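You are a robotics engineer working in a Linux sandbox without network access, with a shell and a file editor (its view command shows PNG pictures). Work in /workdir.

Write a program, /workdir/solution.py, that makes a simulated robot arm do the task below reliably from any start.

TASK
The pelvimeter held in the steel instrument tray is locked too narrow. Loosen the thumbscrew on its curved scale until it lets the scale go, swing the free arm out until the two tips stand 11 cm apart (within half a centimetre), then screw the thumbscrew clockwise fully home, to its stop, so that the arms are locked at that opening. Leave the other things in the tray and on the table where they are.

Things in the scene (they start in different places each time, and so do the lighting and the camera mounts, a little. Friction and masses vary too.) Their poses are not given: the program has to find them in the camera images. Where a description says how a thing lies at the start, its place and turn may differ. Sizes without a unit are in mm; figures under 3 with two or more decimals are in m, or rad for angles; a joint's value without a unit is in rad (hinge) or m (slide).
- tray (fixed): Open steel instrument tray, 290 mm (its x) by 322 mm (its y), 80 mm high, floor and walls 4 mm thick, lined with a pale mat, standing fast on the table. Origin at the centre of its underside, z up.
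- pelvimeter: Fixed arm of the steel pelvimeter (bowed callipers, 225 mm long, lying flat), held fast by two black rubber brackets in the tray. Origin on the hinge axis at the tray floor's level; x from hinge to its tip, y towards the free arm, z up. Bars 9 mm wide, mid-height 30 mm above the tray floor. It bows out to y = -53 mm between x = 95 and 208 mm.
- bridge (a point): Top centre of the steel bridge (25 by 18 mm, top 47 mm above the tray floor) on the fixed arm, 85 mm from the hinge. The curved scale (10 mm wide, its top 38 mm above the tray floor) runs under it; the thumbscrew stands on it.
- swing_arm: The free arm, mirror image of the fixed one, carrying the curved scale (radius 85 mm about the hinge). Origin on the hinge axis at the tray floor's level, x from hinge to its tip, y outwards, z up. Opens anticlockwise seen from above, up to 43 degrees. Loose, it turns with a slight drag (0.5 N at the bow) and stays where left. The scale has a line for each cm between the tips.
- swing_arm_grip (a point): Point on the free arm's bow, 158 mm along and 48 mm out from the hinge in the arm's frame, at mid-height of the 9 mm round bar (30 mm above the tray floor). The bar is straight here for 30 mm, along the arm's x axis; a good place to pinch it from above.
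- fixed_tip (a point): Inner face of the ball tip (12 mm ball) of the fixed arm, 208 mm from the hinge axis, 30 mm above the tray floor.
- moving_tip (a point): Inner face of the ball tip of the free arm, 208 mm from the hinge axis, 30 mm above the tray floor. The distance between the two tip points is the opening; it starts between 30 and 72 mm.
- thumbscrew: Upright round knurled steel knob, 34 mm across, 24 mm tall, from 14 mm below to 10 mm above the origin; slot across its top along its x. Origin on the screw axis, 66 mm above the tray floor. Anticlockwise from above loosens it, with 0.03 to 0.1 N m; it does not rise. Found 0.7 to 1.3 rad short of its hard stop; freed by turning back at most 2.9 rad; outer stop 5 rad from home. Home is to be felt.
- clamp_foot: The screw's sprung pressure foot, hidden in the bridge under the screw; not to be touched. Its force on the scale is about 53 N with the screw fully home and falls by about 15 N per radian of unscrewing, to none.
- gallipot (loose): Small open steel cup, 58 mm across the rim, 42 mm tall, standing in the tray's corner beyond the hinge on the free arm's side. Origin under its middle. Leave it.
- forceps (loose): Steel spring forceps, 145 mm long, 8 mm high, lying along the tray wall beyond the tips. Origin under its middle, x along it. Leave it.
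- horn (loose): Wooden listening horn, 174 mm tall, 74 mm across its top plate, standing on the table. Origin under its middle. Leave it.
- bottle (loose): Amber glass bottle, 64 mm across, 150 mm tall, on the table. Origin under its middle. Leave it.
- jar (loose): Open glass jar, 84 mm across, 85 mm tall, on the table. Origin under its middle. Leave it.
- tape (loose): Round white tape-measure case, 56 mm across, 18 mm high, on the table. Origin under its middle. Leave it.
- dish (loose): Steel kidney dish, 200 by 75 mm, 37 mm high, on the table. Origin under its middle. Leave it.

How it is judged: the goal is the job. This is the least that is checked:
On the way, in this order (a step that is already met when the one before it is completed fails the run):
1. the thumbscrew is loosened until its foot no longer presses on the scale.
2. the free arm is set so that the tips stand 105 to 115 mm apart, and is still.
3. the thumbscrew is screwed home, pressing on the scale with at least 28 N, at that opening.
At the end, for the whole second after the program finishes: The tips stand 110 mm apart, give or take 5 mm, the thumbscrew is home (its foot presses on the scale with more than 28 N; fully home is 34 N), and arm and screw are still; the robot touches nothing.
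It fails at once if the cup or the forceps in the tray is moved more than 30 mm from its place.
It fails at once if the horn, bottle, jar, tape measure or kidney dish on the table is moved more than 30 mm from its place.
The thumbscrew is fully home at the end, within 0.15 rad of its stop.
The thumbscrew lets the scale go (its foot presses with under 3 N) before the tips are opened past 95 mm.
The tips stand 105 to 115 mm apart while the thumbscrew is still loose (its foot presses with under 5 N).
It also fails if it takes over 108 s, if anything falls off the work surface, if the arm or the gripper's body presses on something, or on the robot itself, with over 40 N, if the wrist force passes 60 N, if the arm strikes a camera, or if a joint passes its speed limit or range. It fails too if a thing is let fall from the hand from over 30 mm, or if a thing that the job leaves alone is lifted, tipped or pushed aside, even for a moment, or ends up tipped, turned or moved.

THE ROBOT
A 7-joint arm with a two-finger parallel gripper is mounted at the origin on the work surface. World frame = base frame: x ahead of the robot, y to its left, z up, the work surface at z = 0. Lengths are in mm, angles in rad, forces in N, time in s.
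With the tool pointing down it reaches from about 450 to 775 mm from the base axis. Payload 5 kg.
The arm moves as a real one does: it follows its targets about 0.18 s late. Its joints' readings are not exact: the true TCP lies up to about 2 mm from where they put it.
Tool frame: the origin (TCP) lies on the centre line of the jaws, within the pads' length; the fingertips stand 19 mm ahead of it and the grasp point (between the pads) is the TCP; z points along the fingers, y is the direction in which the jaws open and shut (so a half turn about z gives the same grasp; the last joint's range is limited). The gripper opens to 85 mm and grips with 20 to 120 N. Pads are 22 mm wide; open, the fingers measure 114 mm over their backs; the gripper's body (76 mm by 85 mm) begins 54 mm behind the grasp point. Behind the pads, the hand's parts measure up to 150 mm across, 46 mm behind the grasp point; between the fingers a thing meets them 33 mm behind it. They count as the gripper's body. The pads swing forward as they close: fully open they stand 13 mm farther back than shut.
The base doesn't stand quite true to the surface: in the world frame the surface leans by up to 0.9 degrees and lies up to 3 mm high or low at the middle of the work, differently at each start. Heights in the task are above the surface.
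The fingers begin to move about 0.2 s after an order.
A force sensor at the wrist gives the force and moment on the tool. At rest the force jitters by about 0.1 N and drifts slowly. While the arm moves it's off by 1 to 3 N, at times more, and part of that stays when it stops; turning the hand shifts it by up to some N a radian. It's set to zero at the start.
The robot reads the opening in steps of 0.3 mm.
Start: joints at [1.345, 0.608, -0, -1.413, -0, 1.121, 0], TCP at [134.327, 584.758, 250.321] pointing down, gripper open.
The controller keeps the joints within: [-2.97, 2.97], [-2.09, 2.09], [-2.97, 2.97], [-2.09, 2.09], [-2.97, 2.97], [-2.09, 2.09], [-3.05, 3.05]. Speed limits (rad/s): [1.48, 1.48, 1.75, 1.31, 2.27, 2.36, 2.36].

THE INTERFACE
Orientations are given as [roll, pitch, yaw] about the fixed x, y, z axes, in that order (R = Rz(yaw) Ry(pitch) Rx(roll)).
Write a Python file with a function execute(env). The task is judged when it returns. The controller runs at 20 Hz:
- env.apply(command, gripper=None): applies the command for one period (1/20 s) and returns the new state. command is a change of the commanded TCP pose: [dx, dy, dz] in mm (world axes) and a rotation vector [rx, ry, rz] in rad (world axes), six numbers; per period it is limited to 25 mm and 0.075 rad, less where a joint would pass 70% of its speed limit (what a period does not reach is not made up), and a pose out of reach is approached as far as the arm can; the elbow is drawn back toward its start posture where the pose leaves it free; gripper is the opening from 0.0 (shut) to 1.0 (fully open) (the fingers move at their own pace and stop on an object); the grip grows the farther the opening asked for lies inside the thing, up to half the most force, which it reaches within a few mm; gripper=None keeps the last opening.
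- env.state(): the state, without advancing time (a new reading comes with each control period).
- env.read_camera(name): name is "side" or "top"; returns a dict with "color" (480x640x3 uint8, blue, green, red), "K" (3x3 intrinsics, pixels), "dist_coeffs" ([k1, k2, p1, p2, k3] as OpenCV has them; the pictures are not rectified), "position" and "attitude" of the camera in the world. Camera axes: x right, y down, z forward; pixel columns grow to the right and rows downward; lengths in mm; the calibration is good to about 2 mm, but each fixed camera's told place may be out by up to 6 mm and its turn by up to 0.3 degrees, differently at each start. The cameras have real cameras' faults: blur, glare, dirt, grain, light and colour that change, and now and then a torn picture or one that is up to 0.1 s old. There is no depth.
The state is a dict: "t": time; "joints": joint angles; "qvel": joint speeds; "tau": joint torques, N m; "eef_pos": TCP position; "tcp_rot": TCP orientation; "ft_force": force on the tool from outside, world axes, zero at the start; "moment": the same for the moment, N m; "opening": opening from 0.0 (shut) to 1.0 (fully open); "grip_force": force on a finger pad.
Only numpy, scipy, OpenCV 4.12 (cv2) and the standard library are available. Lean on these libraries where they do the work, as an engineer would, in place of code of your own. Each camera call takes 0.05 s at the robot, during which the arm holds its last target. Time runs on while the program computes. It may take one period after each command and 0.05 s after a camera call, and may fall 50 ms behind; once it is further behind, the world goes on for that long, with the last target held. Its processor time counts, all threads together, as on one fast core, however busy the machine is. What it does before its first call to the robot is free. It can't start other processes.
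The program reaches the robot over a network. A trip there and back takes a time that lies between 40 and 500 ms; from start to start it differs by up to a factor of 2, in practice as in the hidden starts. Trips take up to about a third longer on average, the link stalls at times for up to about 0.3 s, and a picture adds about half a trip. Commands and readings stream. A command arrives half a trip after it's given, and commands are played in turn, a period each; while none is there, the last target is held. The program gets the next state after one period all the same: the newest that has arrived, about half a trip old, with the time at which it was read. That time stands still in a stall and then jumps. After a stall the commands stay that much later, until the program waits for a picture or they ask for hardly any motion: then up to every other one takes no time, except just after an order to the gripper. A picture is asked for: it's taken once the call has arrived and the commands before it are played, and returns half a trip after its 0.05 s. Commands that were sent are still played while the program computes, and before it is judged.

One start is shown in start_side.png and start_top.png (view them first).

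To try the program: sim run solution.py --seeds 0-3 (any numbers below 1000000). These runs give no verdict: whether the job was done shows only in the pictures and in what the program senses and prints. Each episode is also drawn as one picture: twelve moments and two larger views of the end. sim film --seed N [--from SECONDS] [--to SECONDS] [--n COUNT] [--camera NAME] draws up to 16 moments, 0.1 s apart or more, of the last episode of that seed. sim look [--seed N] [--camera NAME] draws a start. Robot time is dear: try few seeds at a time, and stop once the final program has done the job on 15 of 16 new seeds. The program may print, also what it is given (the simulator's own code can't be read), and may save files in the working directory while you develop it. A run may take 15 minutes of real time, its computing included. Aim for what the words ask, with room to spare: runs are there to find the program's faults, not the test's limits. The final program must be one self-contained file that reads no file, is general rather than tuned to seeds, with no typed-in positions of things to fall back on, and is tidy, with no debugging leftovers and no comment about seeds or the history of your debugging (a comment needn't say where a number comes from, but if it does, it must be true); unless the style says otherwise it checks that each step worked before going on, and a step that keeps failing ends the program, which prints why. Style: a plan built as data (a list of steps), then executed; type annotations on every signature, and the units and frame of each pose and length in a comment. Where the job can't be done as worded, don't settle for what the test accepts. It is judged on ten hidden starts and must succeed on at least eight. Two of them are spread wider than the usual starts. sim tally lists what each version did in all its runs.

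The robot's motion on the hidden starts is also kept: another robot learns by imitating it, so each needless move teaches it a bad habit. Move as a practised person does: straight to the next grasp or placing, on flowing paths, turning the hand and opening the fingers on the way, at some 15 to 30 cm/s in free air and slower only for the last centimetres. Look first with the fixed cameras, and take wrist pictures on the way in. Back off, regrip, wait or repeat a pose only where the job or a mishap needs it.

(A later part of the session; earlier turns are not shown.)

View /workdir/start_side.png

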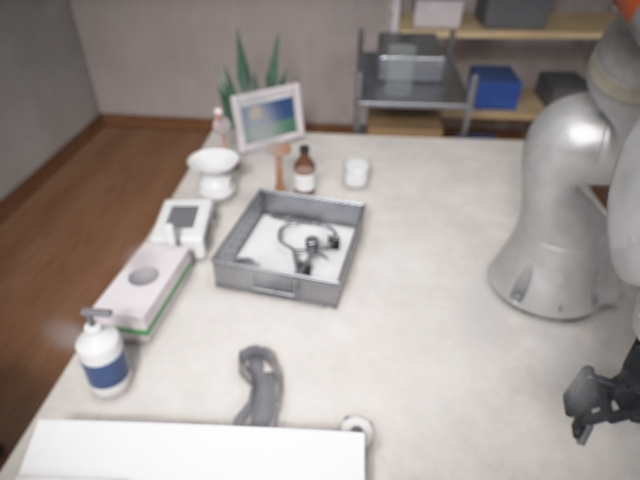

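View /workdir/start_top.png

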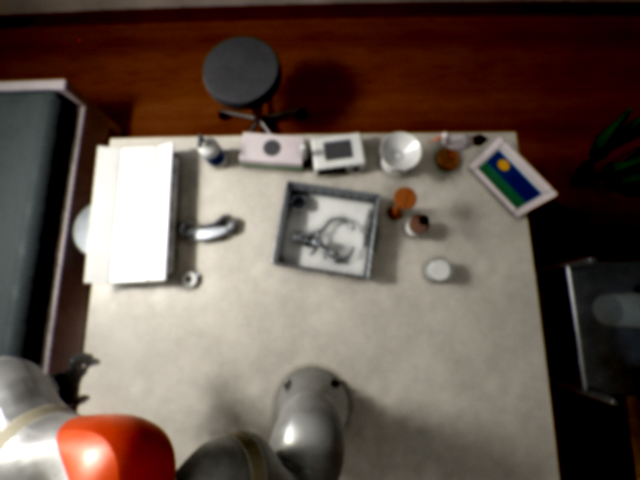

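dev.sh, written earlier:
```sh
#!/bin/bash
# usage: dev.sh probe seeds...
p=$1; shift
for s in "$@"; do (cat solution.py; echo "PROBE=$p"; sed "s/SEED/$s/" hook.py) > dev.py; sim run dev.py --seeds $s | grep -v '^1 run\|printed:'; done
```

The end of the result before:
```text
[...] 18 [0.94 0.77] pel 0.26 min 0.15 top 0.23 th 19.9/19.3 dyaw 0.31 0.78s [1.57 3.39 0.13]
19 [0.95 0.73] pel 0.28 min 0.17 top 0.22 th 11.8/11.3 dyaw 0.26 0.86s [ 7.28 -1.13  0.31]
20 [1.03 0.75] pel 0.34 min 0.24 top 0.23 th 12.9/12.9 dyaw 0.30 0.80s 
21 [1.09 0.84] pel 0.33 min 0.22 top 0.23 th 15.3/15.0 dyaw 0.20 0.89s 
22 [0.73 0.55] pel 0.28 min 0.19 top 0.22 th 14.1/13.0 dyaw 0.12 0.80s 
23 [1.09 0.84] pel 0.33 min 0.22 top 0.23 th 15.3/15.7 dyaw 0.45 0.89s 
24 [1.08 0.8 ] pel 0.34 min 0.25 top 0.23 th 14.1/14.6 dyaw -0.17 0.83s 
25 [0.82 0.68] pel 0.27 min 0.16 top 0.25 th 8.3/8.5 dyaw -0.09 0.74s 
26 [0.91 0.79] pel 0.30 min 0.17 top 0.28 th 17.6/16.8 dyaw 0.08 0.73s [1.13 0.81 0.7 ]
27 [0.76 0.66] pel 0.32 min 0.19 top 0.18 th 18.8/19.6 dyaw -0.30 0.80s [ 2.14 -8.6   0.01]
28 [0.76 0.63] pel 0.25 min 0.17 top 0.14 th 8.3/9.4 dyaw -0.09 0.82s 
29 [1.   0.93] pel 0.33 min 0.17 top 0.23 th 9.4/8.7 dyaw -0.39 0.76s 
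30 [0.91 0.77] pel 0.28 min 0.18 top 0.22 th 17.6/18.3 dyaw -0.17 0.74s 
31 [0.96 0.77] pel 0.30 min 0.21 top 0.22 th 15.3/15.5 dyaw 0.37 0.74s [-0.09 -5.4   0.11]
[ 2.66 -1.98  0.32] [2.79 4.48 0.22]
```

```bash
cd /workdir; python3 - <<'E'
s=open('solution.py').read()
old=s[s.index("    score, pose = 0.0, np.zeros(3)"):s.index("    pose[2] = tray_yaw")]
s=s.replace(old,'''    fits = []
    for candidate in rim_candidates([side, top]):
        in_side, pose = side.match(candidate, angles.mean(), 14, walls=True)
        in_top, _ = top.match(candidate, angles.mean(), 14, walls=True)
        alone, _ = side.match(pose, angles.mean(), 5, walls=False)  # tells the tray's ends apart
        fits.append((in_side + in_top + 2 * alone, pose))
    score, pose = max(fits, key=lambda fit: fit[0])
    require(score > 0.7, "the tray does not show in the pictures")
''').replace('''    score, from_side, angle = max(((*side.match(pose, angle, 6, False), angle) for angle in angles),
                                  key=lambda fit: fit[0])
    require(score > 0.1,''','''    fits = [(*side.match(pose, angle, 6, walls=False), angle) for angle in angles]
    score, from_side, angle = max(fits, key=lambda fit: fit[0])
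    require(score > 0.15,''').replace("angle, 8, False)","angle, 8, walls=False)").replace("opening=62.0","opening=64.0")
open('solution.py','w').write(s)
s=open('ev4.py').read()
s=s.replace("m(s,*a)","m(s,*a,**k)").replace("om(s,*a)","om(s,*a,**k)").replace("np.reshape(rec[:12],(6,2)).sum(1)","np.reshape(rec[:18],(6,3))@[1,1,2]").replace("12:23","18:29").replace("rec[23]","rec[29]")
open('ev4.py','w').write(s)
E
OPENBLAS_NUM_THREADS=1 python3 ev4.py | cut -c1-16 | paste - - - -
mkdir -p old; cp -r runs old/
cp solution.py keep.py; sed -i 's/^LEAST_SPAN = 420.0/LEAST_SPAN = 452.0/' solution.py; ./dev.sh 1 0 | grep -v drawn; cp keep.py solution.py; cp runs/log_0.pkl lean.pkl; ./dev.sh 1 16 40 41 42 | grep -v drawn
```

```text
0 [1.55 0.99] pe	1 [1.53 1.  ] pe	2 [1.5  0.77] pe	3 [1.44 1.02] pe
4 [1.62 0.85] pe	5 [1.08 0.72] pe	6 [1.09 0.74] pe	7 [1.63 0.79] pe
8 [1.43 1.02] pe	9 [1.23 0.93] pe	10 [1.91 0.97] p	11 [1.25 0.94] p
12 [1.35 0.69] p	13 [1.23 0.93] p	14 [1.51 0.93] p	15 [1.54 0.9 ] p
16 [1.37 0.92] p	17 [1.57 1.02] p	18 [1.3  0.88] p	19 [1.47 0.81] p
20 [1.69 0.85] p	21 [1.76 0.93] p	22 [1.29 0.8 ] p	23 [1.73 0.95] p
24 [1.77 0.94] p	25 [1.21 0.84] p	26 [1.35 0.86] p	27 [1.19 0.74] p
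28 [1.11 0.73] p	29 [1.47 1.04] p	30 [1.33 0.91] p	31 [1.49 0.91] p
[ 2.66 -1.98  0.			
seed 0: ran (41.33 s, 0.57 s of it while the program computed)
  peaks (forces smoothed over 0.04 s; joint_speed as a share of its limit): {'wrist_N': 25.18, 'joint_speed': 0.54}
    Done: the arm is set and the screw is home.
    Look 0.0 ReachKn 5.4 FeelKno 9.2 Grip 9.7 Unscrew 12.7 Release 13.3 ReachBo 15.3 Grip 16.2 Swing 17.6 Release 18.1 ReachKn 20.1 Grip 20.8 ScrewHo 26.0 Release 26.6 Withdra 27.7
    peak {'FeelKnob': 17, 'Grip': 17, 'Unscrew': 25, 'Release': 7, 'ScrewHome': 19} Mz 1.09 q7 -2.01 2.17 q4 -1.98
    look err [ 0.9 -0.7] feel err [-0.4  1.5] knob [427.  -4.] yaw -97.7 th0 17.6 home -1.51
    tips outward err fixed 0.01 moving 0.24  => gap 110.2 f 0.7
seed 16: ran (41.11 s, 0.46 s of it while the program computed)
  peaks (forces smoothed over 0.04 s; joint_speed as a share of its limit): {'wrist_N': 16.41, 'joint_speed': 0.55}
    FeelKnob(rate=12.0, lead=6.5): the knob met the edge of a pad
    Done: the arm is set and the screw is home.
    Look 0.0 ReachKn 5.3 FeelKno 10.9 Grip 11.4 Unscrew 14.4 Release 14.9 ReachBo 16.9 Grip 17.7 Swing 19.2 Release 19.7 ReachKn 21.7 Grip 22.3 ScrewHo 26.4 Release 26.9 Withdra 27.8
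    peak {'FeelKnob': 17, 'Grip': 10, 'Unscrew': 13, 'Release': 12, 'Swing': 6, 'ScrewHome': 17} Mz 0.83 q7 -2.05 1.67 q4 -1.93
    look err [  3.8 -10.3] feel err [ 0.4 -1.2] knob [469. -16.] yaw -93.1 th0 16.4 home -0.99
    tips outward err fixed -0.17 moving 0.15  => gap 110.0 f 1.0
seed 40: ran (41.91 s, 0.62 s of it while the program computed)
  peaks (forces smoothed over 0.04 s; joint_speed as a share of its limit): {'wrist_N': 16.06, 'joint_speed': 0.54}
    Done: the arm is set and the screw is home.
    Look 0.0 ReachKn 5.6 FeelKno 10.0 Grip 10.6 Unscrew 13.6 Release 14.1 ReachBo 16.2 Grip 17.0 Swing 18.5 Release 19.0 ReachKn 21.1 Grip 21.8 ScrewHo 27.1 Release 27.7 Withdra 28.7
    peak {'FeelKnob': 17, 'Grip': 10, 'Unscrew': 12, 'Release': 11, 'Swing': 9, 'ScrewHome': 12} Mz 0.93 q7 -1.99 2.31 q4 -1.89
    look err [-2.  -5.2] feel err [ 0.2 -0.8] knob [482. -13.] yaw -115.0 th0 17.6 home -1.53
    tips outward err fixed -0.31 moving -0.18  => gap 109.5 f 1.1
seed 41: ran (37.34 s, 0.69 s of it while the program computed)
  peaks (forces smoothed over 0.04 s; joint_speed as a share of its limit): {'wrist_N': 12.96, 'joint_speed': 0.57}
    Done: the arm is set and the screw is home.
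    Look 0.0 ReachKn 5.1 FeelKno 8.3 Grip 8.7 Unscrew 11.7 Release 12.2 ReachBo 14.3 Grip 15.1 Swing 16.4 Release 16.9 ReachKn 18.9 Grip 19.5 ScrewHo 24.0 Release 24.5 Withdra 25.4
    peak {'FeelKnob': 11, 'Grip': 15, 'Unscrew': 11, 'Release': 9, 'Swing': 7, 'ScrewHome': 14} Mz 0.94 q7 -2.47 1.52 q4 -1.86
    look err [-0.7 -3.9] feel err [ 0.4 -0.6] knob [489.  27.] yaw -63.5 th0 18.8 home -1.17
    tips outward err fixed 0.00 moving 0.06  => gap 110.1 f 0.8
seed 42: ran (40.09 s, 0.62 s of it while the program computed)
  peaks (forces smoothed over 0.04 s; joint_speed as a share of its limit): {'wrist_N': 19.53, 'joint_speed': 0.56}
    Done: the arm is set and the screw is home.
    Look 0.0 ReachKn 4.8 FeelKno 8.0 Grip 8.5 Unscrew 11.5 Release 12.0 ReachBo 14.0 Grip 14.8 Swing 16.5 Release 17.0 ReachKn 18.9 Grip 19.5 ScrewHo 24.9 Release 25.5 Withdra 26.4
    peak {'FeelKnob': 22, 'Grip': 12, 'Unscrew': 13, 'Release': 12, 'ScrewHome': 14} Mz 0.99 q7 -2.01 2.31 q4 -1.92
    look err [ 3.5 -5.3] feel err [ 0.3 -0.8] knob [466.  72.] yaw -93.7 th0 10.6 home -1.56
    tips outward err fixed -0.04 moving 0.14  => gap 110.1 f 1.2
```

```bash
cd /workdir; python3 - <<'E'
s=open('hook.py').read()
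s=s.replace("    if PROBE and","""    if PROBE==2 and 'Withdraw' in m:
        y=h.target[3]+.6; h.travel(np.r_[j.knob,KNOB_GRIP_Z,y],48.); Grip(34.,1.7).run(h,j)
        for _ in range(10): h.send()
        m0=h.wrench[3]; y0=h.state['tcp_rot'][2]; tr=[]
        for i in range(150):
            h.twist(h.target[3]-.0015); tr.append((y0-h.state['tcp_rot'][2],h.wrench[3]-m0))
            if tr[-1][1]>.25: break
        hold=[]
        for i in range(50): h.send(); hold.append(h.wrench[3]-m0)
        print('regrip: turn to stop %.3f rad'%tr[-1][0],'hold Mz',np.round(hold[::7],2),'yaw more %.3f'%(y0-h.state['tcp_rot'][2]-tr[-1][0]))
        Release(48.).run(h,j); Withdraw(150).run(h,j)
    if PROBE==1 and""")
open('hook.py','w').write(s)
E
./dev.sh 2 43 44 | grep -v drawn
python3 - <<'E'
import pickle,glob,numpy as np
for f in ['lean.pkl']+sorted(glob.glob('runs/log_*.pkl')):
    L=pickle.load(open(f,'rb')); M=np.array([l[2]['moment'][2] for l in L]); n=[l[3] for l in L]
    if 'ScrewHome' not in n: continue
    i=n.index('ScrewHome');j=len(n)-n[::-1].index('ScrewHome'); a=n.index('Unscrew');b=len(n)-n[::-1].index('Unscrew')
    print(f,'unscrew %.2f'%(M[a:b]-M[a-8:a-4].mean()).min(),'screw run max %.2f'%(M[i:j-4]-M[i-8:i-4].mean()).max(),'stop %.2f'%(M[j-2:j+6]-M[i-8:i-4].mean()).max())
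E
```

```text
seed 43: ran (37.48 s, 0.6 s of it while the program computed)
  peaks (forces smoothed over 0.04 s; joint_speed as a share of its limit): {'wrist_N': 15.49, 'joint_speed': 0.54}
    Done: the arm is set and the screw is home.
    Look 0.0 ReachKn 5.8 FeelKno 9.2 Grip 9.8 Unscrew 12.8 Release 13.3 ReachBo 15.4 Grip 16.2 Swing 17.8 Release 18.4 ReachKn 20.5 Grip 21.2 ScrewHo 25.6 Release 26.2 Withdra 27.2
    peak {'FeelKnob': 17, 'Grip': 9, 'Unscrew': 12, 'Release': 11, 'ScrewHome': 13} Mz 0.85 q7 -2.47 1.40 q4 -1.95
    look err [-2.5 -2.7] feel err [ 0.1 -0.6] knob [460. -63.] yaw -74.0 th0 15.3 home -1.13
    regrip: turn to stop 0.034 rad hold Mz [0.36 0.68 0.72 0.73 0.74 0.73 0.73 0.73] yaw more 0.015
seed 44: ran (37.64 s, 0.56 s of it while the program computed)
  peaks (forces smoothed over 0.04 s; joint_speed as a share of its limit): {'wrist_N': 15.25, 'joint_speed': 0.54}
    Done: the arm is set and the screw is home.
    Look 0.0 ReachKn 5.5 FeelKno 9.4 Grip 9.9 Unscrew 12.9 Release 13.3 ReachBo 15.3 Grip 16.1 Swing 17.7 Release 18.1 ReachKn 20.2 Grip 20.7 ScrewHo 25.8 Release 26.3 Withdra 27.1
    peak {'FeelKnob': 15, 'Grip': 14, 'Unscrew': 13, 'Release': 9, 'Swing': 8, 'ScrewHome': 12} Mz 0.86 q7 -2.64 1.72 q4 -1.74
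    look err [ 2.9 -5.4] feel err [-0.3  0.8] knob [524. -75.] yaw -65.5 th0 10.6 home -1.44
    regrip: turn to stop 0.066 rad hold Mz [0.4  0.72 0.76 0.76 0.77 0.77 0.76 0.76] yaw more 0.011
lean.pkl unscrew -0.09 screw run max 0.13 stop 1.09
runs/log_0.pkl unscrew -0.09 screw run max 0.13 stop 1.09
runs/log_1.pkl unscrew -0.10 screw run max 0.15 stop 0.83
runs/log_11.pkl unscrew -0.08 screw run max 0.13 stop 0.66
runs/log_12.pkl unscrew -0.07 screw run max 0.15 stop 0.71
runs/log_16.pkl unscrew -0.07 screw run max 0.12 stop 0.83
runs/log_18.pkl unscrew -0.08 screw run max 0.09 stop 0.65
runs/log_19.pkl unscrew -0.09 screw run max 0.13 stop 0.77
runs/log_2.pkl unscrew -0.08 screw run max 0.16 stop 0.77
runs/log_26.pkl unscrew -0.08 screw run max 0.12 stop 0.66
runs/log_27.pkl unscrew -0.09 screw run max 0.13 stop 0.80
runs/log_3.pkl unscrew -0.10 screw run max 0.15 stop 0.75
runs/log_31.pkl unscrew -0.10 screw run max 0.16 stop 0.75
runs/log_40.pkl unscrew -0.10 screw run max 0.14 stop 0.94
runs/log_41.pkl unscrew -0.09 screw run max 0.14 stop 0.94
runs/log_42.pkl unscrew -0.10 screw run max 0.17 stop 1.00
runs/log_43.pkl unscrew -0.08 screw run max 0.17 stop 0.86
runs/log_44.pkl unscrew -0.10 screw run max 0.12 stop 0.83
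runs/log_5.pkl unscrew -0.10 screw run max 0.09 stop 0.75
runs/log_6.pkl unscrew -0.10 screw run max 0.20 stop 0.92
runs/log_9.pkl unscrew -0.08 screw run max 0.15 stop 0.79
```

```bash
cd /workdir; python3 - <<'E'
import pickle,numpy as np
L=pickle.load(open('runs/log_44.pkl','rb')); n=[l[3] for l in L]; j=len(n)-n[::-1].index('ScrewHome')
for l in L[j-6:j+13]+[l for l in L if l[3]=='probe' and l[2]['grip_force']>0][:75:3]: s=l[2];print(l[3],'%.3f %.3f gf %.0f'%(s['tcp_rot'][2],s['moment'][2],s['grip_force']),s['ft_force'].round(1))
s=open('solution.py').read()
s=s.replace('''@dataclass(frozen=True)
class Release:''','''@dataclass(frozen=True)
class Slacken:
    """Let the grip fade, so that a screw wound against its stop does not spring back."""
    duration: float  # s

    def run(self, hand: Hand, job: Pelvimeter) -> None:
        times = ticks(self.duration)
        for opening in np.linspace(hand.opening - 0.5, KNOB_WIDTH + 0.3, len(times)):
            hand.send(opening=opening)


@dataclass(frozen=True)
class Release:''').replace("    ScrewHome(slow_rate=0.45),\n","    ScrewHome(slow_rate=0.45),\n    Slacken(duration=0.4),\n")
open('solution.py','w').write(s)
E
./dev.sh 2 43 44 | grep 'ran\|regrip\|stopped'
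```

```text
ScrewHome -1.819 0.088 gf 36 [-2.3 -0.1 11.1]
ScrewHome -1.841 0.095 gf 36 [-2.1 -0.1 10.9]
ScrewHome -1.864 0.130 gf 36 [-1.3  0.1 11.1]
ScrewHome -1.886 0.131 gf 36 [-2.   0.4 11.2]
ScrewHome -1.908 0.709 gf 36 [-1.2 -0.1  8.9]
ScrewHome -1.931 0.818 gf 36 [-1.5 -2.   7.3]
Release -1.953 0.799 gf 36 [-0.6  0.9  6.4]
Release -1.975 0.831 gf 36 [0.9 2.6 6.4]
Release -2.002 0.811 gf 36 [1.2 1.1 4.9]
Release -2.024 0.798 gf 36 [2.2 1.8 4.6]
Release -2.043 0.800 gf 36 [2.  2.4 3.4]
Release -2.067 0.798 gf 36 [-0.  -0.9  3.2]
Release -2.080 0.857 gf 36 [2.9 4.3 2.3]
Release -2.091 0.789 gf 36 [1.3 0.5 2.9]
Release -2.098 -0.026 gf 0 [-1.  -1.1  0.4]
Withdraw -2.104 -0.035 gf 0 [-0.3 -1.3  0.5]
Withdraw -2.106 -0.039 gf 0 [-0.5 -1.2  0.2]
Withdraw -2.108 -0.026 gf 0 [-0.7 -0.9  0.3]
Withdraw -2.109 -0.029 gf 0 [-0.5 -1.   0.4]
probe -1.510 -0.013 gf 18 [ 1.7 -0.   9. ]
probe -1.510 -0.027 gf 31 [-1.5 -0.5  7.8]
probe -1.510 -0.021 gf 31 [-1.5 -0.4  8. ]
probe -1.510 -0.022 gf 31 [-1.6 -0.3  8.2]
probe -1.510 -0.028 gf 31 [-1.7 -0.3  8.3]
probe -1.510 -0.025 gf 31 [-1.9 -0.3  8.2]
probe -1.512 0.021 gf 31 [-1.6 -0.1  8.4]
probe -1.515 0.022 gf 31 [-2.  -0.3  8.5]
probe -1.519 0.035 gf 31 [-2.2 -0.5  8.2]
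probe -1.524 0.038 gf 31 [-1.9 -0.4  8.4]
probe -1.528 0.047 gf 31 [-1.5 -0.4  8.3]
probe -1.533 0.056 gf 31 [-1.5 -0.5  8.3]
probe -1.537 0.060 gf 31 [-1.6 -0.6  8.3]
probe -1.542 0.066 gf 31 [-1.7 -0.4  8.3]
probe -1.546 0.067 gf 31 [-1.8 -0.6  8.7]
probe -1.551 0.078 gf 31 [-1.7 -0.6  8.8]
probe -1.555 0.085 gf 31 [-1.8 -0.7  9. ]
probe -1.560 0.092 gf 31 [-2.  -0.6  8.4]
probe -1.564 0.097 gf 31 [-2.1 -0.6  8.5]
probe -1.569 0.111 gf 31 [-2.1 -0.4  8.7]
probe -1.573 0.147 gf 31 [-2.2 -0.5  8.7]
probe -1.578 0.377 gf 31 [-1.9 -0.6  8.8]
probe -1.582 0.579 gf 31 [-1.9 -0.5  8.8]
probe -1.586 0.770 gf 31 [-2.1 -0.8  8.7]
probe -1.587 0.719 gf 31 [-1.9 -1.3  8.4]
seed 43: ran (37.58 s, 0.6 s of it while the program computed)
    regrip: turn to stop 0.026 rad hold Mz [0.36 0.65 0.7  0.71 0.71 0.71 0.71 0.71] yaw more 0.016
seed 44: ran (37.44 s, 0.56 s of it while the program computed)
    regrip: turn to stop 0.048 rad hold Mz [0.36 0.8  0.73 0.74 0.74 0.73 0.74 0.74] yaw more 0.011
```

```bash
cd /workdir; python3 - <<'E'
s=open('solution.py').read()
i=s.index('@dataclass(frozen=True)\nclass Slacken'); j=s.index('@dataclass(frozen=True)\nclass Release')
s=s[:i]+s[j:]
s=s.replace('''    """Open until the pads are free."""
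    opening: float  # mm

    def run(self, hand: Hand, job: Pelvimeter) -> None:
''','''    """Open until the pads are free."""
    opening: float  # mm
    fade: float = 0.0  # s over which the grip fades first, so that a wound-up screw springs back less

    def run(self, hand: Hand, job: Pelvimeter) -> None:
        for opening in hand.opening + np.linspace(-0.5, 1.4, len(ticks(self.fade))):
            hand.send(opening=opening)
''').replace("    Slacken(duration=0.4),\n    Release(opening=48.0),","    Release(opening=48.0, fade=0.4),")
open('solution.py','w').write(s)
h=open('hook.py').read().replace("PROBE==2","PROBE>=2").replace("PROBE==1","PROBE in(1,3)").replace("range(50)","range(1)")
open('hook.py','w').write(h)
E
tail -52 solution.py | head -32; md5sum solution.py; ./dev.sh 3 100 101 102 103 104 105 106 107 | grep -v 'drawn\|Look 0'
```

```text
    """Lift the hand straight out of the tray."""
    height: float  # mm, world z of the TCP

    def run(self, hand: Hand, job: Pelvimeter) -> None:
        hand.shift(np.array([0.0, 0.0, max(self.height - hand.target[2], 0.0)]), 0.8)
        for _ in ticks(1.5):
            if hand.state["eef_pos"][2] > CLEAR_Z and not hand.touching:
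                return
            hand.send()
        raise StepFailed("the hand did not come clear")


PLAN: list[Step] = [
    Look(),
    ReachKnob(turn=UNSCREW, opening=64.0),
    FeelKnob(rate=12.0, lead=6.5),
    Grip(width=KNOB_WIDTH, squeeze=1.7),
    Unscrew(turn=UNSCREW),
    Release(opening=52.0),
    ReachBow(opening=52.0),
    Grip(width=BAR_WIDTH, squeeze=1.1),
    Swing(gap=GOAL_GAP, rate=0.45),
    Release(opening=24.0),  # no wider: the tray's wall is near
    ReachKnob(turn=-(UNSCREW + HOME_RANGE[1] + 0.35), opening=48.0),
    Grip(width=KNOB_WIDTH, squeeze=1.9),
    ScrewHome(slow_rate=0.45),
    Release(opening=48.0, fade=0.4),
    Withdraw(height=150.0),
]


def attempt(step: Step, hand: Hand, job: Pelvimeter) -> bool:
eec0976c967dbd21cd505711dc606ed5  solution.py
seed 100: ran (41.97 s, 0.63 s of it while the program computed)
  peaks (forces smoothed over 0.04 s; joint_speed as a share of its limit): {'wrist_N': 19.11, 'joint_speed': 0.58}
    Done: the arm is set and the screw is home.
    peak {'FeelKnob': 20, 'Grip': 14, 'Unscrew': 13, 'Release': 11, 'ScrewHome': 20} Mz 0.85 q7 -1.96 1.92 q4 -1.98
    look err [ 5.1 -6.5] feel err [ 0.7 -0.6] knob [423. 157.] yaw -90.9 th0 19.9 home -1.26
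    regrip: turn to stop 0.038 rad hold Mz [0.35] yaw more 0.001
    tips outward err fixed 0.22 moving -0.11  => gap 110.1 f 0.9
seed 101: ran (44.34 s, 0.75 s of it while the program computed)
  peaks (forces smoothed over 0.04 s; joint_speed as a share of its limit): {'wrist_N': 21.36, 'joint_speed': 0.56}
    Done: the arm is set and the screw is home.
    peak {'FeelKnob': 22, 'Grip': 16, 'Unscrew': 12, 'Release': 10, 'Swing': 7, 'ScrewHome': 15} Mz 0.81 q7 -1.99 2.22 q4 -1.94
    look err [ 3.1 -3.4] feel err [ 0.4 -0.1] knob [459.  67.] yaw -95.7 th0 11.8 home -1.49
    regrip: turn to stop 0.018 rad hold Mz [0.33] yaw more 0.001
    tips outward err fixed -0.49 moving 0.19  => gap 109.7 f 0.9
seed 102: ran (43.68 s, 0.61 s of it while the program computed)
  peaks (forces smoothed over 0.04 s; joint_speed as a share of its limit): {'wrist_N': 19.4, 'joint_speed': 0.55}
    Done: the arm is set and the screw is home.
    peak {'FeelKnob': 20, 'Grip': 13, 'Unscrew': 12, 'Release': 11, 'ScrewHome': 20} Mz 0.82 q7 -2.15 1.71 q4 -2.00
    look err [ 3.7 -2.8] feel err [ 0.7 -1.4] knob [441.  48.] yaw -77.0 th0 16.4 home -1.20
    regrip: turn to stop 0.038 rad hold Mz [0.39] yaw more 0.002
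    tips outward err fixed 0.12 moving 0.10  => gap 110.2 f 0.6
seed 103: ran (46.64 s, 0.65 s of it while the program computed)
  peaks (forces smoothed over 0.04 s; joint_speed as a share of its limit): {'wrist_N': 12.94, 'joint_speed': 0.57}
    Done: the arm is set and the screw is home.
    peak {'FeelKnob': 14, 'Grip': 11, 'Unscrew': 10, 'Release': 8, 'ScrewHome': 9} Mz 0.91 q7 -2.23 1.82 q4 -1.75
    look err [-2.6  4.7] feel err [ 0.4 -0.8] knob [527.  10.] yaw -80.2 th0 18.8 home -1.11
    regrip: turn to stop 0.035 rad hold Mz [0.38] yaw more 0.002
    tips outward err fixed -0.31 moving 0.11  => gap 109.8 f 1.5
seed 104: ran (44.83 s, 0.57 s of it while the program computed)
  peaks (forces smoothed over 0.04 s; joint_speed as a share of its limit): {'wrist_N': 15.09, 'joint_speed': 0.57}
    Done: the arm is set and the screw is home.
    peak {'FeelKnob': 15, 'Grip': 11, 'Unscrew': 12, 'Release': 10, 'ScrewHome': 15} Mz 0.87 q7 -2.01 2.25 q4 -1.87
    look err [-4.5 -1.8] feel err [ 0.  -0.8] knob [491.  41.] yaw -102.9 th0 12.9 home -1.42
    regrip: turn to stop 0.035 rad hold Mz [0.33] yaw more 0.001
    tips outward err fixed 0.17 moving -0.06  => gap 110.1 f 1.5
seed 105: ran (50.07 s, 0.77 s of it while the program computed)
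  peaks (forces smoothed over 0.04 s; joint_speed as a share of its limit): {'wrist_N': 16.62, 'joint_speed': 0.59}
    Done: the arm is set and the screw is home.
    peak {'FeelKnob': 17, 'Grip': 10, 'Unscrew': 11, 'Release': 12, 'Swing': 8, 'ScrewHome': 11} Mz 0.91 q7 -2.01 1.95 q4 -1.91
    look err [-1.1 -0.4] feel err [ 0.2 -1. ] knob [475.  35.] yaw -108.8 th0 12.9 home -1.20
    regrip: turn to stop 0.043 rad hold Mz [0.32] yaw more 0.001
    tips outward err fixed -0.03 moving -0.05  => gap 109.9 f 1.4
seed 106: ran (50.88 s, 0.59 s of it while the program computed)
  peaks (forces smoothed over 0.04 s; joint_speed as a share of its limit): {'wrist_N': 25.87, 'joint_speed': 0.57}
    Done: the arm is set and the screw is home.
    peak {'FeelKnob': 26, 'Grip': 14, 'Unscrew': 10, 'Release': 10, 'Swing': 6, 'ScrewHome': 9} Mz 0.93 q7 -2.07 2.08 q4 -1.75
    look err [ 3.5 -5.2] feel err [ 0.4 -0.9] knob [525.  14.] yaw -99.0 th0 19.9 home -1.20
    regrip: turn to stop 0.031 rad hold Mz [0.36] yaw more 0.001
    tips outward err fixed -0.39 moving 0.19  => gap 109.8 f 1.0
seed 107: ran (42.73 s, 0.75 s of it while the program computed)
  peaks (forces smoothed over 0.04 s; joint_speed as a share of its limit): {'wrist_N': 19.45, 'joint_speed': 0.56}
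    Done: the arm is set and the screw is home.
    peak {'FeelKnob': 13, 'Grip': 14, 'Unscrew': 12, 'Release': 11, 'Swing': 8, 'ScrewHome': 20} Mz 0.80 q7 -2.15 1.49 q4 -1.99
    look err [ 3.1 -5.9] feel err [0.3 0.1] knob [443.  58.] yaw -75.7 th0 14.1 home -0.99
    regrip: turn to stop 0.042 rad hold Mz [0.34] yaw more 0.001
    tips outward err fixed -0.16 moving 0.01  => gap 109.9 f 0.5
```

```bash
cd /workdir; ./dev.sh 3 108 109 110 111 112 113 114 115 | grep -v 'drawn\|peak {' | sed 's/Look 0.0.*Withdra/finish/'; sim run solution.py --seeds 116-117; md5sum solution.py; sim tally | tail -8
```

```text
seed 108: ran (42.44 s, 0.66 s of it while the program computed)
  peaks (forces smoothed over 0.04 s; joint_speed as a share of its limit): {'wrist_N': 24.19, 'joint_speed': 0.57}
    Done: the arm is set and the screw is home.
    finish 25.0
    look err [ 5.4 -2.7] feel err [ 0.3 -0.3] knob [564.  84.] yaw -90.3 th0 10.6 home -0.99
    regrip: turn to stop 0.019 rad hold Mz [0.34] yaw more 0.001
    tips outward err fixed -0.40 moving 0.33  => gap 109.9 f 1.3
seed 109: ran (43.6 s, 0.63 s of it while the program computed)
  peaks (forces smoothed over 0.04 s; joint_speed as a share of its limit): {'wrist_N': 17.05, 'joint_speed': 0.56}
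    Done: the arm is set and the screw is home.
    finish 24.9
    look err [-3.9 -7.6] feel err [ 0.4 -0.4] knob [413. 110.] yaw -67.0 th0 16.4 home -1.08
    regrip: turn to stop 0.043 rad hold Mz [0.36] yaw more 0.001
    tips outward err fixed -0.23 moving -0.04  => gap 109.7 f 0.6
seed 110: ran (45.28 s, 0.61 s of it while the program computed)
  peaks (forces smoothed over 0.04 s; joint_speed as a share of its limit): {'wrist_N': 24.95, 'joint_speed': 0.56}
    Done: the arm is set and the screw is home.
    finish 26.8
    look err [ 3.6 -9.9] feel err [ 0.4 -0.8] knob [559. -42.] yaw -97.5 th0 11.8 home -1.44
    regrip: turn to stop 0.046 rad hold Mz [0.36] yaw more 0.001
    tips outward err fixed -0.59 moving 0.30  => gap 109.7 f 1.0
seed 111: ran (44.25 s, 0.57 s of it while the program computed)
  peaks (forces smoothed over 0.04 s; joint_speed as a share of its limit): {'wrist_N': 23.29, 'joint_speed': 0.57}
    Done: the arm is set and the screw is home.
    finish 25.5
    look err [ 7.2 -9.6] feel err [ 0.3 -1.2] knob [497. -66.] yaw -103.0 th0 17.6 home -1.04
    regrip: turn to stop 0.049 rad hold Mz [0.35] yaw more 0.001
    tips outward err fixed -0.00 moving 0.03  => gap 110.0 f 1.0
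seed 112: ran (44.02 s, 0.72 s of it while the program computed)
  peaks (forces smoothed over 0.04 s; joint_speed as a share of its limit): {'wrist_N': 11.79, 'joint_speed': 0.59}
    Done: the arm is set and the screw is home.
    finish 25.7
    look err [-0.4 -4.1] feel err [ 0.4 -0.2] knob [495. 148.] yaw -109.7 th0 9.4 home -1.22
    regrip: turn to stop 0.051 rad hold Mz [0.33] yaw more 0.001
    tips outward err fixed 0.20 moving 0.19  => gap 110.4 f 0.4
seed 113: ran (44.76 s, 0.62 s of it while the program computed)
  peaks (forces smoothed over 0.04 s; joint_speed as a share of its limit): {'wrist_N': 23.39, 'joint_speed': 0.55}
    Done: the arm is set and the screw is home.
    finish 26.4
    look err [ 6.7 -3.1] feel err [ 0.8 -1.3] knob [517. -58.] yaw -73.9 th0 14.1 home -1.49
    regrip: turn to stop 0.028 rad hold Mz [0.36] yaw more 0.001
    tips outward err fixed 0.37 moving -0.05  => gap 110.3 f 1.3
seed 114: ran (43.68 s, 0.57 s of it while the program computed)
  peaks (forces smoothed over 0.04 s; joint_speed as a share of its limit): {'wrist_N': 11.49, 'joint_speed': 0.56}
    Done: the arm is set and the screw is home.
    finish 25.6
    look err [-1.  -8.9] feel err [ 0.3 -1. ] knob [513. -35.] yaw -88.8 th0 16.4 home -1.31
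    regrip: turn to stop 0.054 rad hold Mz [0.34] yaw more 0.001
    tips outward err fixed -0.64 moving 0.15  => gap 109.5 f 1.2
seed 115: ran (45.18 s, 0.63 s of it while the program computed)
  peaks (forces smoothed over 0.04 s; joint_speed as a share of its limit): {'wrist_N': 16.73, 'joint_speed': 0.53}
    Done: the arm is set and the screw is home.
    finish 26.3
    look err [ 2.4 -2.1] feel err [ 1.2 -1.5] knob [450.  52.] yaw -58.2 th0 9.4 home -1.04
    regrip: turn to stop 0.055 rad hold Mz [0.41] yaw more 0.001
    tips outward err fixed 0.30 moving 0.03  => gap 110.3 f 0.5
seed 116: ran (25.66 s, 0.71 s of it while the program computed)
  peaks (forces smoothed over 0.04 s; joint_speed as a share of its limit): {'wrist_N': 21.01, 'joint_speed': 0.53}
  printed:
    Done: the arm is set and the screw is home.
seed 117: ran (27.72 s, 0.63 s of it while the program computed)
  peaks (forces smoothed over 0.04 s; joint_speed as a share of its limit): {'wrist_N': 13.83, 'joint_speed': 0.55}
  printed:
    Done: the arm is set and the screw is home.
seed 116 drawn, picture: /workdir/pics/film_76_116.png
seed 117 drawn, picture: /workdir/pics/film_76_117.png
2 run
eec0976c967dbd21cd505711dc606ed5  solution.py
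version 39, dev.py: 1 runs, on seeds 109; peak wrist force 17 N, highest fall 0 mm, largest shift of a thing to be left alone 0 mm
version 40, dev.py: 1 runs, on seeds 110; peak wrist force 25 N, highest fall 0 mm, largest shift of a thing to be left alone 0 mm
version 41, dev.py: 1 runs, on seeds 111; peak wrist force 23 N, highest fall 0 mm, largest shift of a thing to be left alone 0 mm
version 42, dev.py: 1 runs, on seeds 112; peak wrist force 12 N, highest fall 0 mm, largest shift of a thing to be left alone 0 mm
version 43, dev.py: 1 runs, on seeds 113; peak wrist force 23 N, highest fall 0 mm, largest shift of a thing to be left alone 0 mm
version 44, dev.py: 1 runs, on seeds 114; peak wrist force 12 N, highest fall 0 mm, largest shift of a thing to be left alone 0 mm
version 45, dev.py: 1 runs, on seeds 115; peak wrist force 17 N, highest fall 0 mm, largest shift of a thing to be left alone 0 mm
version 46, solution.py as it stands: 2 runs, on seeds 116-117; peak wrist force 21 N, highest fall 0 mm, largest shift of a thing to be left alone 0 mm
```

View /workdir/pics/film_76_116.png

```bash
cd /workdir; sim tally | grep -v 'shift of a thing to be left alone 0 mm' | head; sim tally | grep -c .; grep -n 'seed\|open(\|pickle' solution.py; python3 - <<'E'
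import ast
for n in ast.walk(ast.parse(open('solution.py').read())):
    if isinstance(n,ast.FunctionDef) and (n.returns is None or any(a.annotation is None and a.arg!='self' for a in n.args.args)): print('unannotated',n.name)
E
```

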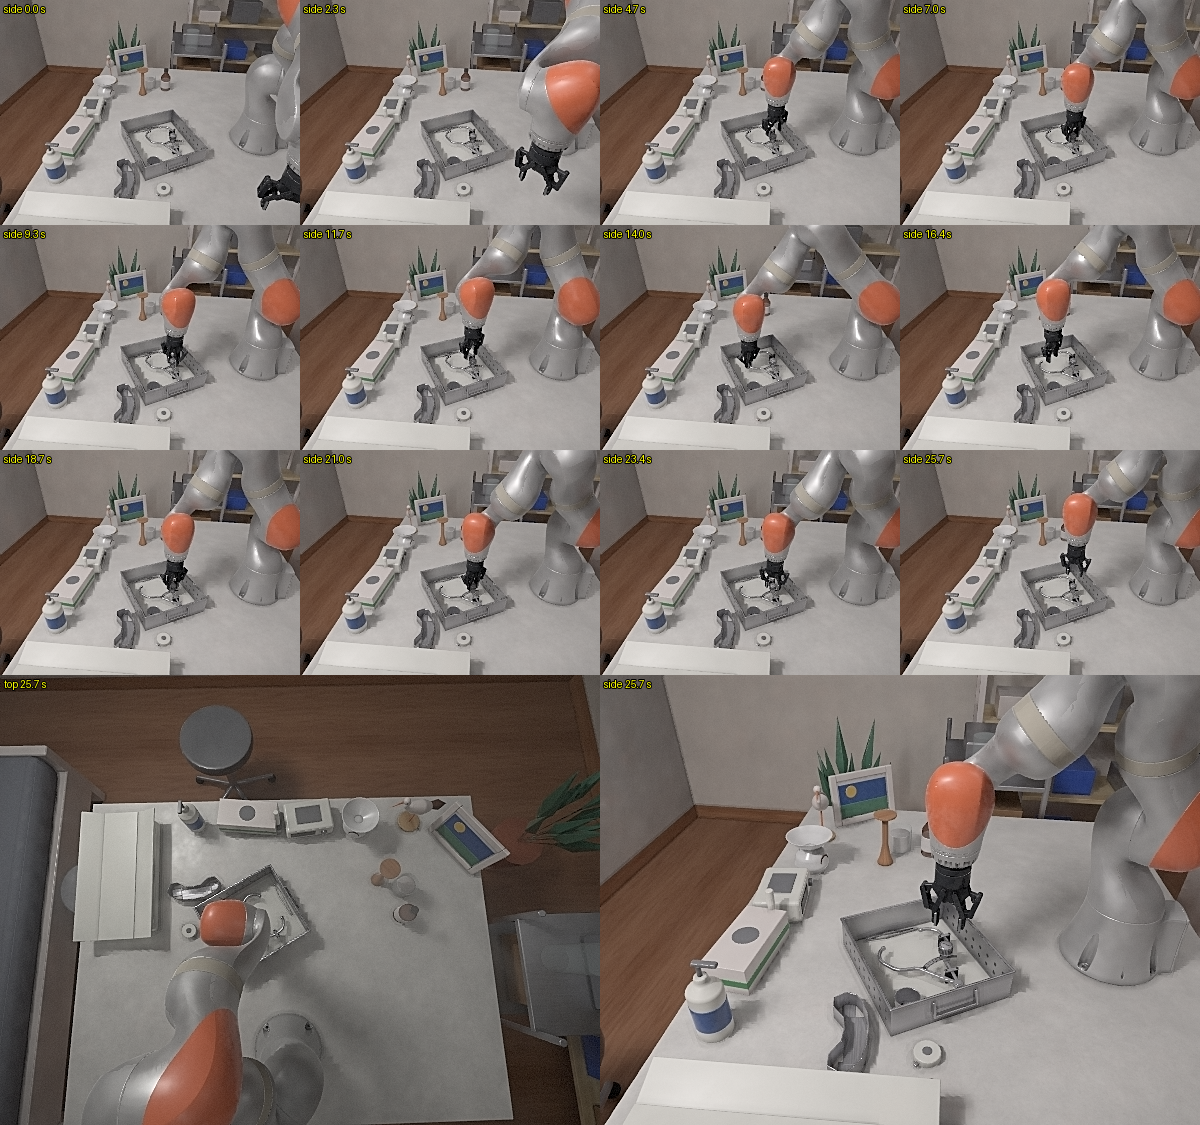

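```text
versions 1-34: 63 runs
13
```

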